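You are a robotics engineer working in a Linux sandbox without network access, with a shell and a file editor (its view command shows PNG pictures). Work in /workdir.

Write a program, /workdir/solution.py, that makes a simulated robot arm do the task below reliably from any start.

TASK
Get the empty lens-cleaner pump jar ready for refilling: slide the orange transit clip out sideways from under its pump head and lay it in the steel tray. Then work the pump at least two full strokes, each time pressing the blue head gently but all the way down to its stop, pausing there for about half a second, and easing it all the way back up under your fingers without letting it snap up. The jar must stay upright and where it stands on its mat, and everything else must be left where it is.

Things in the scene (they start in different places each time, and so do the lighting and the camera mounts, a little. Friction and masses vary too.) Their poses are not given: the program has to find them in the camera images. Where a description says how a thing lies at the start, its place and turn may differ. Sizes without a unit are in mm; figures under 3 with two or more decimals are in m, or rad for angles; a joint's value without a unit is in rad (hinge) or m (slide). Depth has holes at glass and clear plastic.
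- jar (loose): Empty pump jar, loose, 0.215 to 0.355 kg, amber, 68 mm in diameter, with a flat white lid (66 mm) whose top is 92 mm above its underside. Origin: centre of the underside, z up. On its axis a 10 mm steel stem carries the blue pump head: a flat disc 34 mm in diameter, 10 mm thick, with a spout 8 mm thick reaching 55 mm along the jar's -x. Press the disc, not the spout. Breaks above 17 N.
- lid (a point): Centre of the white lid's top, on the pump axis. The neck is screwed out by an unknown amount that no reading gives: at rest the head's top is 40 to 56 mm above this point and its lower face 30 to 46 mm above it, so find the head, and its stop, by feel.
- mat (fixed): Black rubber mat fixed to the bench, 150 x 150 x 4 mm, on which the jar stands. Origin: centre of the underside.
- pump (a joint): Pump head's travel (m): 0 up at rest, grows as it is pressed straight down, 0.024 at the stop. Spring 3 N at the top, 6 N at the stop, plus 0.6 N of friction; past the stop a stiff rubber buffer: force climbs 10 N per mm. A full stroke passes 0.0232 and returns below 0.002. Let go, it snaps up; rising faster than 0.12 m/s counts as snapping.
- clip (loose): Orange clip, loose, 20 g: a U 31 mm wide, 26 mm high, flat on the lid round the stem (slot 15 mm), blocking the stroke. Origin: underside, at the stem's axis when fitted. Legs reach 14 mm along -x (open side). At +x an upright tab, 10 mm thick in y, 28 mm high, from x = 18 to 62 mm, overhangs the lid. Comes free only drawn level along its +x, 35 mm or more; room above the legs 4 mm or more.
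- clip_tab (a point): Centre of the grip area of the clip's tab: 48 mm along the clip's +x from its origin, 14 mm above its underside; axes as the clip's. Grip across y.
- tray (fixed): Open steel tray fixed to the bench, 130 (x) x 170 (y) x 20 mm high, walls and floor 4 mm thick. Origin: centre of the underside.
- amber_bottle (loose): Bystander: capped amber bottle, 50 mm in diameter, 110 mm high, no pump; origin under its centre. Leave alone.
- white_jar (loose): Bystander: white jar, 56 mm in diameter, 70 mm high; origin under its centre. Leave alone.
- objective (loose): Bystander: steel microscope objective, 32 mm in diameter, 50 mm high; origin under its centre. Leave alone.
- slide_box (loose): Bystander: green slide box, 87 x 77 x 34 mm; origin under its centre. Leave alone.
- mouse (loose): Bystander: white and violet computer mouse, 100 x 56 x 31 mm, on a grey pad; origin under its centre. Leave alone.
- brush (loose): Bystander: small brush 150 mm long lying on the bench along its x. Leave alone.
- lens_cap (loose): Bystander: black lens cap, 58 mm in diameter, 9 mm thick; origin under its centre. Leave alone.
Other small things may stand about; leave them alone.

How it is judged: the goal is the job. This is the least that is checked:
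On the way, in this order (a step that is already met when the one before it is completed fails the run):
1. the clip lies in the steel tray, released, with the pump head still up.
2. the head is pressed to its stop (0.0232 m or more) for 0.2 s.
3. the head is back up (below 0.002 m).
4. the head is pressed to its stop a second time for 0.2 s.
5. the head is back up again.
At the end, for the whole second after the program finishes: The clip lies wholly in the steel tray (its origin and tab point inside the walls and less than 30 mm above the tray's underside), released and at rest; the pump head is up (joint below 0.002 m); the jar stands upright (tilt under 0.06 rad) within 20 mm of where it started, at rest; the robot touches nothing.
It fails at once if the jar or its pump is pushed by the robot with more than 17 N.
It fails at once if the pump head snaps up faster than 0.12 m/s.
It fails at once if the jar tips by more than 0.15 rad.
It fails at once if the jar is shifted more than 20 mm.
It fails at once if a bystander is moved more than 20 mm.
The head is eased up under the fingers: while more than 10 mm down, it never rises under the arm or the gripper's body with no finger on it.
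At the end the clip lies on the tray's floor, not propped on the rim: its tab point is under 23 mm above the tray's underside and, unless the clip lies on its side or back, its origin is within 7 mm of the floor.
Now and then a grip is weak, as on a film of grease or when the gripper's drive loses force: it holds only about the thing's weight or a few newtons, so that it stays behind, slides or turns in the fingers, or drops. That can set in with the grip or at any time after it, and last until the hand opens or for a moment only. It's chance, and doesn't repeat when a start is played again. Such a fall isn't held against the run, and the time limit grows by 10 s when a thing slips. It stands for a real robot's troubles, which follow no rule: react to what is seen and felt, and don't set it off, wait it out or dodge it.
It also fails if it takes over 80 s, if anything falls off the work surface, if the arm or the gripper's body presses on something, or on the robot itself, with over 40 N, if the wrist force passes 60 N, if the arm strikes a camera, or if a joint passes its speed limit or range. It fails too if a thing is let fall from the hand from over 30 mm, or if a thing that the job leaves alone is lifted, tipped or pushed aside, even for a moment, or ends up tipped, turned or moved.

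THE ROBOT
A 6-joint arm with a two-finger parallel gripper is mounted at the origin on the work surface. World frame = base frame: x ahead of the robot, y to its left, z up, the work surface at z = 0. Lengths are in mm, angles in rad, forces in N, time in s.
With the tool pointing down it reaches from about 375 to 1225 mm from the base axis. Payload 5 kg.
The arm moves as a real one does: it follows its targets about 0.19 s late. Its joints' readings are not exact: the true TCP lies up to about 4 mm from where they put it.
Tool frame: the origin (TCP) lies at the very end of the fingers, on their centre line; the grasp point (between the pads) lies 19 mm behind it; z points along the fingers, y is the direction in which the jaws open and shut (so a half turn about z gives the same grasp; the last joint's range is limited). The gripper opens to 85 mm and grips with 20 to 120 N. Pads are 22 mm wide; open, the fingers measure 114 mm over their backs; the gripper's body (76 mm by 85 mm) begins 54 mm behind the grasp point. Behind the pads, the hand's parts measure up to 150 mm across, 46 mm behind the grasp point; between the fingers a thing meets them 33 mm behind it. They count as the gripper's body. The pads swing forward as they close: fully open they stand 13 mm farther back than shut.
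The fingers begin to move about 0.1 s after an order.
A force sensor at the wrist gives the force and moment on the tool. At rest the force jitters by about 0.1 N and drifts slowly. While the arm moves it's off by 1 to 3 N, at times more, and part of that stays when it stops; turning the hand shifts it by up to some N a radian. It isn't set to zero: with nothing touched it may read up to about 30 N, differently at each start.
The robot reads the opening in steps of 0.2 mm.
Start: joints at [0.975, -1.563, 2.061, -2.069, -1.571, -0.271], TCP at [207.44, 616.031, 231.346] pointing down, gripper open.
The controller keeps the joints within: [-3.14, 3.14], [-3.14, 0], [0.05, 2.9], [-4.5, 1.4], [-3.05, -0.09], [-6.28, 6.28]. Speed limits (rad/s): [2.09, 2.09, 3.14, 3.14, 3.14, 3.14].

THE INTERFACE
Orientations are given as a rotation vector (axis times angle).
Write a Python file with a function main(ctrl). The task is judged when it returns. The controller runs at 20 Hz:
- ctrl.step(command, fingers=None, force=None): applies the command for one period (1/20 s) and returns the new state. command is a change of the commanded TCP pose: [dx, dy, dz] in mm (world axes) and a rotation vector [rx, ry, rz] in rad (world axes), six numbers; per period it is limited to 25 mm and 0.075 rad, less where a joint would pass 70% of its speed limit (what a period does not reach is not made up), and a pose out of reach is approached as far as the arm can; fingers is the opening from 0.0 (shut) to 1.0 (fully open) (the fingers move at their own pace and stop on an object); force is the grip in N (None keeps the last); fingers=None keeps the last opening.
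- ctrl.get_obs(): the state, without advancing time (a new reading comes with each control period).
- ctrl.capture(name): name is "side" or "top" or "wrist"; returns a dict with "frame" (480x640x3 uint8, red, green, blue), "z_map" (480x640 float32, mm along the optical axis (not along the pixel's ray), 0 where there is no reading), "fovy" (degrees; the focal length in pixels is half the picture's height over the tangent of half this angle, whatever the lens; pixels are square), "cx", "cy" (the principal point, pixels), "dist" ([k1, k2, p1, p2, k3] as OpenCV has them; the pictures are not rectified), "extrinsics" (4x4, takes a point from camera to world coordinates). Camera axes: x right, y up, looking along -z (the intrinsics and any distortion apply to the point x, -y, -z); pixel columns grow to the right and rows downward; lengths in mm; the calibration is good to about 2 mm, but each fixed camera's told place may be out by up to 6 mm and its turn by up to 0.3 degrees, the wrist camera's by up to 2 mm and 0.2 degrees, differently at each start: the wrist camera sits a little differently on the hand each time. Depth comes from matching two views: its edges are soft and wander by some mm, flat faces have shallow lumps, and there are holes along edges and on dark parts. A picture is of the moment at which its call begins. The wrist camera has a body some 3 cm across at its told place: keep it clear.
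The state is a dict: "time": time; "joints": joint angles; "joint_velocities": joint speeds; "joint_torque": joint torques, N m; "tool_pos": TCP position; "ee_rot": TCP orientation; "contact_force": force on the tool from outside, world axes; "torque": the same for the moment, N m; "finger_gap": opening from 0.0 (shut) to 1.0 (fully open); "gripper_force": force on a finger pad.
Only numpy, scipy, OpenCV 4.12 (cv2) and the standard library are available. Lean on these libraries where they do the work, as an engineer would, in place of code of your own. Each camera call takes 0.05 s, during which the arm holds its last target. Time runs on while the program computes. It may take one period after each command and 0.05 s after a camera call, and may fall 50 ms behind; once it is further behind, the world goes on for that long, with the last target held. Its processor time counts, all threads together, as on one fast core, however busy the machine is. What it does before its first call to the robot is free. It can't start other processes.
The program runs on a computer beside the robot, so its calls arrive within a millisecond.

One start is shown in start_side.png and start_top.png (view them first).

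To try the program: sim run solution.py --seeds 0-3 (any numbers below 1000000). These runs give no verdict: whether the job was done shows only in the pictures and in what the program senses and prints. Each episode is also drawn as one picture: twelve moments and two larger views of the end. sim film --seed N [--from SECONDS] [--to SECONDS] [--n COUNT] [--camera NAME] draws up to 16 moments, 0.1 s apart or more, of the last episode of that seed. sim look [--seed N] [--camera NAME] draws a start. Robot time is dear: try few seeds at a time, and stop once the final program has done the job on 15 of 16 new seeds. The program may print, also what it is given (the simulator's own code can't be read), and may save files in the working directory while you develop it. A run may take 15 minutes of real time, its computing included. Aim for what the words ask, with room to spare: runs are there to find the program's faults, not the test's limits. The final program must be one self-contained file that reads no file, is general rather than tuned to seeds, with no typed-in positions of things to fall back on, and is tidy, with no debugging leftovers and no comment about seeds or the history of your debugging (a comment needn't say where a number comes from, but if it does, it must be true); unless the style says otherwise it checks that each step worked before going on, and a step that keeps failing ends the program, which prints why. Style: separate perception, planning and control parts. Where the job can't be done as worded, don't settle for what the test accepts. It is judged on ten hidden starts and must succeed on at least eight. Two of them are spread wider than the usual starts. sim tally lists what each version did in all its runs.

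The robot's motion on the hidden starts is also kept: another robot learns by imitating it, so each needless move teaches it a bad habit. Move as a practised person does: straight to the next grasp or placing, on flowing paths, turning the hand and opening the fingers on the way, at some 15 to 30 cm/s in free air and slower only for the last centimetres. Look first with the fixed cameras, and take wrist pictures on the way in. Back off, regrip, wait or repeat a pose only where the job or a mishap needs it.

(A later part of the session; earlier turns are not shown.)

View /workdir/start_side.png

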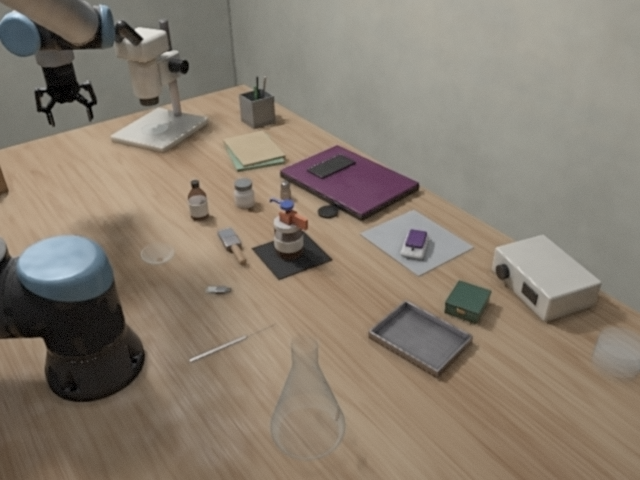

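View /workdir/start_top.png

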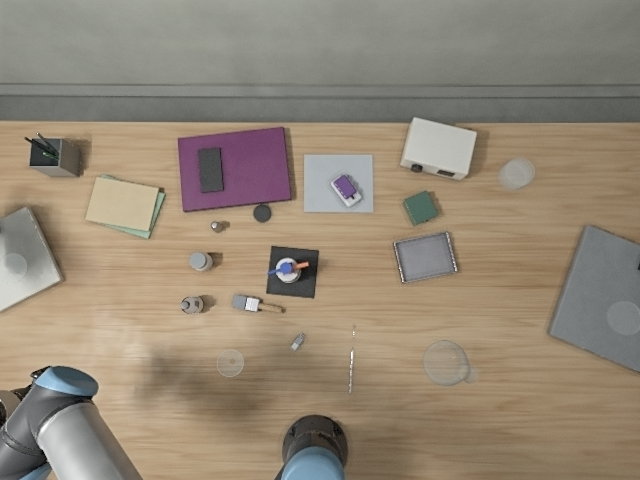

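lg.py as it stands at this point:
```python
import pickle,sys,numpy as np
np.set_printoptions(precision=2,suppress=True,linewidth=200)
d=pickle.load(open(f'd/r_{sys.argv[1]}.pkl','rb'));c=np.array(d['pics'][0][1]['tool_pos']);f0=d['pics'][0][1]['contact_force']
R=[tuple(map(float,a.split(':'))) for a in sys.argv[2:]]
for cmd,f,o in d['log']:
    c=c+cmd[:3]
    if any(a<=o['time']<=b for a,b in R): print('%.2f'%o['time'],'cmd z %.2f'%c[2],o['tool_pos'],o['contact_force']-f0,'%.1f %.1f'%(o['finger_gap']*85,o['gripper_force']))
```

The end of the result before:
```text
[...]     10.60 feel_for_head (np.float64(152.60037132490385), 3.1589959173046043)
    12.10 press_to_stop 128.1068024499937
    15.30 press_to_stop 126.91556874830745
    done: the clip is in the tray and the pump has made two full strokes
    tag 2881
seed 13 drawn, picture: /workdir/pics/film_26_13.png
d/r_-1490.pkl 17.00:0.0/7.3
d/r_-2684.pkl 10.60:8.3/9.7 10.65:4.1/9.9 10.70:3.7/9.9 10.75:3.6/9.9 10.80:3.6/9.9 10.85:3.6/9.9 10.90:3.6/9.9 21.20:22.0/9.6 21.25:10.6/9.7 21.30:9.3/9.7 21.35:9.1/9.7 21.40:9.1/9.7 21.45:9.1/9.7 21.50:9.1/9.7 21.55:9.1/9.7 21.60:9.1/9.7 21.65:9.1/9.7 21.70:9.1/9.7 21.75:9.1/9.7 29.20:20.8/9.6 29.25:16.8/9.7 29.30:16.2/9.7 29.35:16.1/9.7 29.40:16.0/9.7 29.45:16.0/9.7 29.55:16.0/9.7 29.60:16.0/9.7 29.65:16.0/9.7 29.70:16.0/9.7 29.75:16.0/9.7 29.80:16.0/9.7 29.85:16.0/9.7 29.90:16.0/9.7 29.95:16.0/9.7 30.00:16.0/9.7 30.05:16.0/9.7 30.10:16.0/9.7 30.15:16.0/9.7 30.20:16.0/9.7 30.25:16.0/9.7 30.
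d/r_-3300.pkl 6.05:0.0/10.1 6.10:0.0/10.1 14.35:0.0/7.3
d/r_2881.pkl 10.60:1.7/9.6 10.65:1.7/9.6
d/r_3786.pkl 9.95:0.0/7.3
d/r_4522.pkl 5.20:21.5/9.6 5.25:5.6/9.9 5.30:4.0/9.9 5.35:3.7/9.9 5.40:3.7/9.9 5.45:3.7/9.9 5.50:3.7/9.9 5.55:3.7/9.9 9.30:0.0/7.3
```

```bash
cd /workdir; python3 lg.py -2684 10.4:11.8 13.4:14.3 23.3:24 29.9:32.2; python3 lg.py 2881 11.6:12.3 14.4:15.5; sim film --seed 11 --from 30 --to 33.2 --n 12 --camera side; cp pics/part_0_11.png b.png || ls pics
```

```text
10.40 cmd z 49.24 [429.15  46.    49.23] [-0.38  0.09  0.16] 9.4 37.3
10.45 cmd z 49.42 [429.15  46.01  49.23] [-0.42  0.14  0.07] 9.4 37.3
10.50 cmd z 50.24 [429.13  46.    49.22] [-0.32  0.11  0.01] 9.4 37.3
10.55 cmd z 52.24 [429.11  46.01  49.38] [-0.25  0.2  -0.17] 9.4 37.3
10.60 cmd z 55.74 [429.08  46.03  49.85] [-0.31 -0.09 -0.33] 9.7 8.3
10.65 cmd z 49.83 [429.05  46.04  50.89] [-0.72  0.27  0.19] 9.9 4.1
10.70 cmd z 49.77 [429.2   46.    51.66] [-0.28  0.04  0.74] 9.9 3.7
10.75 cmd z 49.67 [429.27  45.98  51.45] [-0.28 -0.07 -0.03] 9.9 3.6
10.80 cmd z 49.54 [429.2   45.98  50.95] [-0.44 -0.   -0.23] 9.9 3.6
10.85 cmd z 49.41 [429.11  45.99  50.46] [-0.42 -0.12 -0.31] 9.9 3.6
10.90 cmd z 49.31 [429.11  46.01  50.11] [-0.37  0.19 -0.29] 9.9 3.6
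10.95 cmd z 49.25 [429.12  46.01  49.84] [-0.2  -0.12 -0.13] 9.9 3.6
11.00 cmd z 49.24 [429.11  46.    49.61] [-0.23  0.07 -0.07] 9.9 3.6
11.05 cmd z 49.24 [429.11  46.02  49.47] [-0.31 -0.13  0.31] 15.8 0.0
11.10 cmd z 49.24 [429.14  46.01  49.38] [-0.37 -0.1   0.13] 17.9 0.0
11.15 cmd z 49.24 [429.17  46.    49.34] [-0.35  0.03  0.12] 18.1 0.0
11.20 cmd z 49.24 [429.16  46.    49.28] [-0.27 -0.07  0.06] 12.0 0.0
11.25 cmd z 49.24 [429.25  45.98  49.32] [-0.75 -0.07  2.07] 9.4 35.4
11.30 cmd z 49.24 [429.24  45.99  49.29] [-0.83  0.04  2.67] 9.4 35.5
11.35 cmd z 49.42 [429.25  45.96  49.31] [-0.9   0.15  2.84] 9.4 35.5
11.40 cmd z 50.24 [429.25  45.99  49.33] [-0.56 -0.06  1.45] 9.4 35.4
11.45 cmd z 52.24 [429.16  46.    49.42] [-0.4  -0.1  -0.31] 9.4 35.1
11.50 cmd z 55.74 [429.08  46.    49.86] [-0.42  0.1  -0.49] 9.4 35.1
11.55 cmd z 60.74 [429.04  46.03  50.94] [-0.47  0.04 -1.08] 9.4 35.1
11.60 cmd z 66.76 [429.    46.02  52.94] [-0.49  0.04 -1.31] 9.4 35.1
11.65 cmd z 72.85 [429.03  45.92  56.03] [-0.24 -0.21 -0.92] 9.4 35.1
11.70 cmd z 78.10 [429.    45.63  60.07] [ 0.52  0.39 -1.24] 9.4 35.1
11.75 cmd z 82.03 [428.94  44.67  64.78] [1.36 0.88 0.03] 9.4 35.1
11.80 cmd z 84.64 [428.68  42.49  69.62] [0.61 0.6  0.43] 9.4 35.1
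13.40 cmd z 53.63 [ 391.67 -172.93   55.55] [ 0.33  0.08 -0.25] 9.4 35.1
13.45 cmd z 53.48 [ 391.66 -172.94   54.8 ] [ 0.54  0.23 -0.33] 9.4 35.1
13.50 cmd z 53.33 [ 391.67 -172.95   54.25] [ 0.34 -0.17  0.2 ] 9.4 35.1
13.55 cmd z 53.18 [ 391.67 -172.95   53.85] [ 0.24 -0.18  0.11] 9.4 35.1
13.60 cmd z 53.03 [ 391.67 -172.96   53.56] [ 0.1   0.02 -0.06] 9.4 35.1
13.65 cmd z 52.88 [ 391.69 -173.02   53.34] [ 0.2  -0.14  3.42] 9.4 35.7
13.70 cmd z 53.75 [ 391.79 -173.1    53.26] [-2.67  1.75 10.5 ] 9.4 36.7
13.75 cmd z 53.80 [ 391.85 -173.16   53.28] [-1.58  1.99  7.95] 9.4 36.3
13.80 cmd z 53.94 [ 391.81 -173.11   53.31] [-0.23  1.21  3.16] 9.4 35.6
13.85 cmd z 54.17 [ 391.72 -173.17   53.33] [0.44 0.6  0.06] 9.4 35.1
13.90 cmd z 54.47 [ 391.71 -173.51   53.41] [0.78 0.7  1.13] 9.4 35.3
13.95 cmd z 54.78 [ 391.78 -174.16   53.49] [0.11 0.96 3.73] 9.4 35.7
14.00 cmd z 55.06 [ 391.96 -175.32   53.65] [-1.25  2.29  9.79] 9.4 36.5
14.05 cmd z 55.23 [ 392.22 -176.89   53.85] [-4.8   4.5  17.75] 9.4 37.6
14.10 cmd z 54.56 [ 392.53 -178.78   54.05] [-5.4   4.06 17.63] 9.4 37.7
14.15 cmd z 53.90 [ 393.02 -180.47   54.4 ] [-0.05 -3.1   1.53] 9.4 35.6
14.20 cmd z 53.85 [ 393.23 -180.45   54.46] [ 0.66 -3.   -0.08] 15.2 0.0
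14.25 cmd z 53.85 [ 393.01 -178.76   54.03] [ 0.48 -0.07 -0.04] 22.7 0.0
14.30 cmd z 53.85 [ 392.8  -176.97   53.7 ] [ 0.31  0.72 -0.08] 27.6 0.0
23.30 cmd z 54.35 [ 391.68 -176.37   56.37] [ 0.4   0.1  -0.36] 9.4 33.7
23.35 cmd z 54.20 [ 391.66 -176.37   55.57] [ 0.48  0.34 -0.07] 9.4 33.7
23.40 cmd z 54.05 [ 391.69 -176.39   55.01] [ 0.43  0.2  -0.25] 9.4 33.7
23.45 cmd z 53.90 [ 391.71 -176.4    54.61] [ 0.51  0.23 -0.04] 9.4 33.7
23.50 cmd z 53.75 [ 391.69 -176.39   54.29] [ 0.34  0.27 -0.24] 9.4 33.7
23.55 cmd z 53.60 [ 391.71 -176.4    54.04] [ 0.41  0.22 -0.2 ] 9.4 33.7
23.60 cmd z 53.45 [ 391.72 -176.39   53.84] [ 0.28  0.17 -0.02] 9.4 33.7
23.65 cmd z 53.30 [ 391.71 -176.42   53.65] [ 0.14  0.29 -0.04] 9.4 33.7
23.70 cmd z 53.15 [ 391.77 -176.47   53.55] [-0.78  1.85  6.38] 9.4 34.6
23.75 cmd z 54.18 [ 391.84 -176.56   53.5 ] [-3.85  4.34 14.4 ] 9.4 35.8
23.80 cmd z 53.72 [ 391.89 -176.57   53.53] [-0.43  1.45  4.77] 9.4 34.4
23.85 cmd z 53.72 [ 391.87 -176.55   53.55] [0.38 0.53 1.91] 9.4 33.9
23.90 cmd z 53.72 [ 391.83 -176.54   53.53] [0.23 0.1  0.26] 15.2 0.0
23.95 cmd z 53.72 [ 391.8  -176.51   53.49] [0.26 0.17 0.2 ] 22.7 0.0
24.00 cmd z 53.72 [ 391.82 -176.52   53.5 ] [0.23 0.15 0.1 ] 27.6 0.0
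29.90 cmd z 55.98 [ 390.83 -176.83   66.01] [ 0.88  0.19 -0.24] 9.7 16.0
29.95 cmd z 55.09 [ 390.77 -176.74   62.79] [0.22 0.15 0.08] 9.7 16.0
30.00 cmd z 54.63 [ 390.71 -176.7    60.17] [ 0.53  0.35 -0.1 ] 9.7 16.0
30.05 cmd z 54.42 [ 390.68 -176.68   58.2 ] [ 0.18 -0.33  0.11] 9.7 16.0
30.10 cmd z 54.27 [ 390.64 -176.63   56.72] [ 0.14  0.02 -0.29] 9.7 16.0
30.15 cmd z 54.12 [ 390.66 -176.64   55.79] [ 0.01 -0.1  -0.1 ] 9.7 16.0
30.20 cmd z 53.97 [ 390.67 -176.65   55.11] [-0.08 -0.06 -0.1 ] 9.7 16.0
30.25 cmd z 53.82 [ 390.67 -176.65   54.61] [ 0.2  -0.05 -0.13] 9.7 16.0
30.30 cmd z 53.67 [ 390.68 -176.68   54.27] [ 0.16 -0.01 -0.03] 9.7 16.0
30.35 cmd z 53.52 [ 390.68 -176.67   54.  ] [ 0.05 -0.22 -0.04] 9.7 16.0
30.40 cmd z 53.37 [ 390.71 -176.7    53.81] [ 0.37 -0.04 -0.07] 9.7 16.0
30.45 cmd z 53.22 [ 390.71 -176.68   53.6 ] [ 0.16 -0.04  1.79] 9.7 16.2
30.50 cmd z 54.23 [ 390.76 -176.74   53.48] [-0.11  0.14  1.71] 9.7 16.1
30.55 cmd z 54.28 [ 390.73 -176.78   53.46] [ 0.29 -0.07  0.37] 9.7 15.9
30.60 cmd z 54.41 [ 390.67 -176.72   53.53] [ 0.32  0.44 -0.04] 9.7 15.8
30.65 cmd z 54.62 [ 390.65 -176.83   53.66] [0.18 0.65 0.27] 9.7 15.8
30.70 cmd z 54.89 [ 390.66 -177.13   53.76] [0.16 0.64 0.21] 9.7 15.8
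30.75 cmd z 55.18 [ 390.7  -177.75   53.82] [ 0.27  0.7  -0.29] 9.7 15.8
30.80 cmd z 55.42 [ 390.81 -178.8    53.87] [-1.06  0.68  0.93] 9.7 16.1
30.85 cmd z 55.55 [ 391.02 -180.34   54.  ] [-0.84  0.71  2.41] 9.7 16.2
30.90 cmd z 55.56 [ 391.25 -182.26   54.08] [0.61 0.14 2.11] 9.7 16.3
30.95 cmd z 55.44 [ 391.5  -184.37   54.1 ] [-0.65 -0.    0.81] 9.7 16.4
31.00 cmd z 55.19 [ 391.78 -186.68   54.12] [ 0.3  -0.75  1.95] 9.7 16.4
31.05 cmd z 54.82 [ 392.02 -189.09   54.08] [-0.07 -0.38  1.08] 9.7 16.1
31.10 cmd z 54.32 [ 392.28 -191.52   53.98] [-0.11  0.38  0.39] 9.7 16.0
31.15 cmd z 53.70 [ 392.52 -193.95   53.79] [-0.89 -0.15  1.77] 9.7 16.0
31.20 cmd z 52.96 [ 392.75 -196.39   53.51] [ 0.13 -0.27 -0.01] 9.7 15.9
31.25 cmd z 52.10 [ 393.02 -198.82   53.13] [ 0.35 -0.82 -0.31] 9.7 15.9
31.30 cmd z 51.16 [ 393.26 -201.28   52.66] [ 0.77 -0.57 -0.14] 9.7 15.9
31.35 cmd z 50.24 [ 393.49 -203.65   52.05] [ 1.19 -1.33  0.  ] 9.7 15.9
31.40 cmd z 49.45 [ 393.73 -205.98   51.37] [ 0.63 -1.77 -1.  ] 9.7 15.9
31.45 cmd z 48.88 [ 393.96 -208.23   50.67] [ 0.27 -1.4  -2.05] 9.7 15.9
31.50 cmd z 48.56 [ 394.19 -210.3    49.97] [ 0.72 -1.62 -1.36] 9.7 15.9
31.55 cmd z 48.42 [ 394.35 -212.01   49.36] [ 0.   -0.78 -1.45] 9.7 15.9
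31.60 cmd z 48.39 [ 394.5  -213.38   48.87] [ 0.1  -1.72 -1.44] 9.7 15.9
31.65 cmd z 48.39 [ 394.63 -214.39   48.53] [ 0.18 -1.66 -1.69] 9.7 15.9
31.70 cmd z 48.39 [ 394.69 -215.     48.33] [ 0.52 -1.38 -1.48] 9.7 15.9
31.75 cmd z 48.39 [ 394.74 -215.4    48.24] [ 0.45 -1.17 -1.21] 9.7 15.9
31.80 cmd z 48.39 [ 394.78 -215.59   48.18] [ 0.52 -1.24 -1.06] 9.7 15.9
31.85 cmd z 48.39 [ 394.8  -215.72   48.13] [ 0.44 -1.17 -1.15] 9.7 15.9
31.90 cmd z 48.39 [ 394.82 -215.82   48.15] [ 0.42 -1.21 -1.4 ] 9.7 15.9
31.95 cmd z 48.39 [ 394.8  -215.82   48.14] [ 0.49 -1.16 -1.27] 9.7 15.9
32.00 cmd z 48.39 [ 394.81 -215.87   48.15] [ 0.62 -1.29 -1.29] 9.7 15.9
32.05 cmd z 48.39 [ 394.82 -215.89   48.16] [ 0.52 -1.11 -1.04] 15.6 0.0
32.10 cmd z 48.39 [ 394.83 -215.9    48.17] [ 0.45 -1.16 -0.98] 22.9 0.0
32.15 cmd z 48.39 [ 394.84 -215.91   48.16] [ 0.52 -1.2  -0.94] 27.8 0.0
32.20 cmd z 48.52 [ 394.84 -215.93   48.17] [ 0.42 -1.22 -1.03] 28.0 0.0
11.60 cmd z 128.14 [554.51 111.14 129.37] [-2.22  0.31  6.48] 0.0 3.2
11.65 cmd z 127.99 [554.51 111.14 129.07] [-2.24  0.2   6.23] 0.0 3.2
11.70 cmd z 127.84 [554.54 111.15 128.86] [-2.5   0.13  7.56] 0.0 3.7
11.75 cmd z 127.69 [554.61 111.15 128.71] [-2.83  0.42  8.8 ] 0.0 4.3
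11.80 cmd z 128.11 [554.65 111.15 128.58] [-3.15  0.39  9.89] 0.0 4.8
11.85 cmd z 128.11 [554.68 111.16 128.53] [-3.18  0.41 10.27] 0.0 5.1
11.90 cmd z 128.11 [554.7  111.15 128.54] [-3.07  0.33 10.26] 0.0 5.0
11.95 cmd z 128.11 [554.71 111.14 128.56] [-2.99  0.3  10.07] 0.0 4.9
12.00 cmd z 128.11 [554.7  111.14 128.58] [-2.98  0.38  9.88] 0.0 4.9
12.05 cmd z 128.11 [554.73 111.14 128.6 ] [-3.01  0.22  9.81] 0.0 4.8
12.10 cmd z 128.11 [554.7  111.13 128.6 ] [-2.92  0.34  9.77] 0.0 4.8
12.15 cmd z 128.16 [554.69 111.15 128.59] [-3.04  0.32  9.65] 0.0 4.8
12.20 cmd z 128.39 [554.68 111.15 128.59] [-2.89  0.35  9.65] 0.0 4.7
12.25 cmd z 128.96 [554.69 111.14 128.63] [-2.84  0.32  9.32] 0.0 4.6
12.30 cmd z 129.96 [554.65 111.14 128.75] [-2.62  0.19  8.45] 0.0 4.1
14.40 cmd z 128.22 [554.56 111.13 129.57] [-1.56  0.06  6.23] 0.0 3.1
14.45 cmd z 128.07 [554.55 111.12 129.24] [-1.46 -0.03  6.12] 0.0 3.1
14.50 cmd z 127.92 [554.58 111.13 128.99] [-1.6   0.19  6.25] 0.0 3.1
14.55 cmd z 127.77 [554.56 111.11 128.74] [-1.41  0.17  5.98] 0.0 3.1
14.60 cmd z 127.62 [554.57 111.12 128.55] [-1.31 -0.07  5.94] 0.0 3.1
14.65 cmd z 127.47 [554.58 111.13 128.42] [-1.52  0.02  6.08] 0.0 3.1
14.70 cmd z 127.32 [554.59 111.15 128.23] [-1.56 -0.03  6.05] 0.0 3.2
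14.75 cmd z 127.17 [554.58 111.14 128.07] [-1.71  0.05  6.22] 0.0 3.2
14.80 cmd z 127.02 [554.58 111.13 127.91] [-1.63 -0.07  6.13] 0.0 3.2
14.85 cmd z 126.87 [554.58 111.12 127.76] [-1.69 -0.1   6.27] 0.0 3.2
14.90 cmd z 126.72 [554.61 111.13 127.64] [-1.98 -0.07  7.3 ] 0.0 3.7
14.95 cmd z 126.57 [554.65 111.13 127.52] [-2.16  0.04  8.33] 0.0 4.2
15.00 cmd z 126.92 [554.67 111.12 127.4 ] [-2.21  0.13  9.15] 0.0 4.6
15.05 cmd z 126.92 [554.72 111.13 127.38] [-2.42 -0.07  9.64] 0.0 4.8
15.10 cmd z 126.92 [554.75 111.12 127.4 ] [-2.59  0.01  9.62] 0.0 4.8
15.15 cmd z 126.92 [554.72 111.12 127.39] [-2.49  0.01  9.4 ] 0.0 4.7
15.20 cmd z 126.92 [554.72 111.11 127.4 ] [-2.5   0.05  9.22] 0.0 4.7
15.25 cmd z 126.92 [554.74 111.11 127.42] [-2.41  0.13  9.27] 0.0 4.6
15.30 cmd z 126.92 [554.71 111.13 127.41] [-2.36  0.18  9.26] 0.0 4.6
15.35 cmd z 126.97 [554.74 111.12 127.42] [-2.41  0.04  9.21] 0.0 4.6
15.40 cmd z 127.20 [554.73 111.11 127.43] [-2.39  0.16  9.1 ] 0.0 4.6
15.45 cmd z 127.77 [554.73 111.1  127.48] [-2.35  0.01  8.77] 0.0 4.4
15.50 cmd z 128.77 [554.7  111.12 127.59] [-2.11  0.17  7.65] 0.0 3.9
picture: /workdir/pics/part_1_11.png
film_11_0.png
film_11_5.png
film_11_6.png
film_14_0.png
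film_14_1.png
film_14_2.png
film_16_3.png
film_16_4.png
film_18_5.png
film_18_6.png
film_19_7.png
film_20_8.png
film_21_9.png
film_22_10.png
film_23_11.png
film_24_12.png
film_25_11.png
film_26_13.png
part_0_12.png
part_1_11.png
cp: cannot stat 'pics/part_0_11.png': No such file or directory
```

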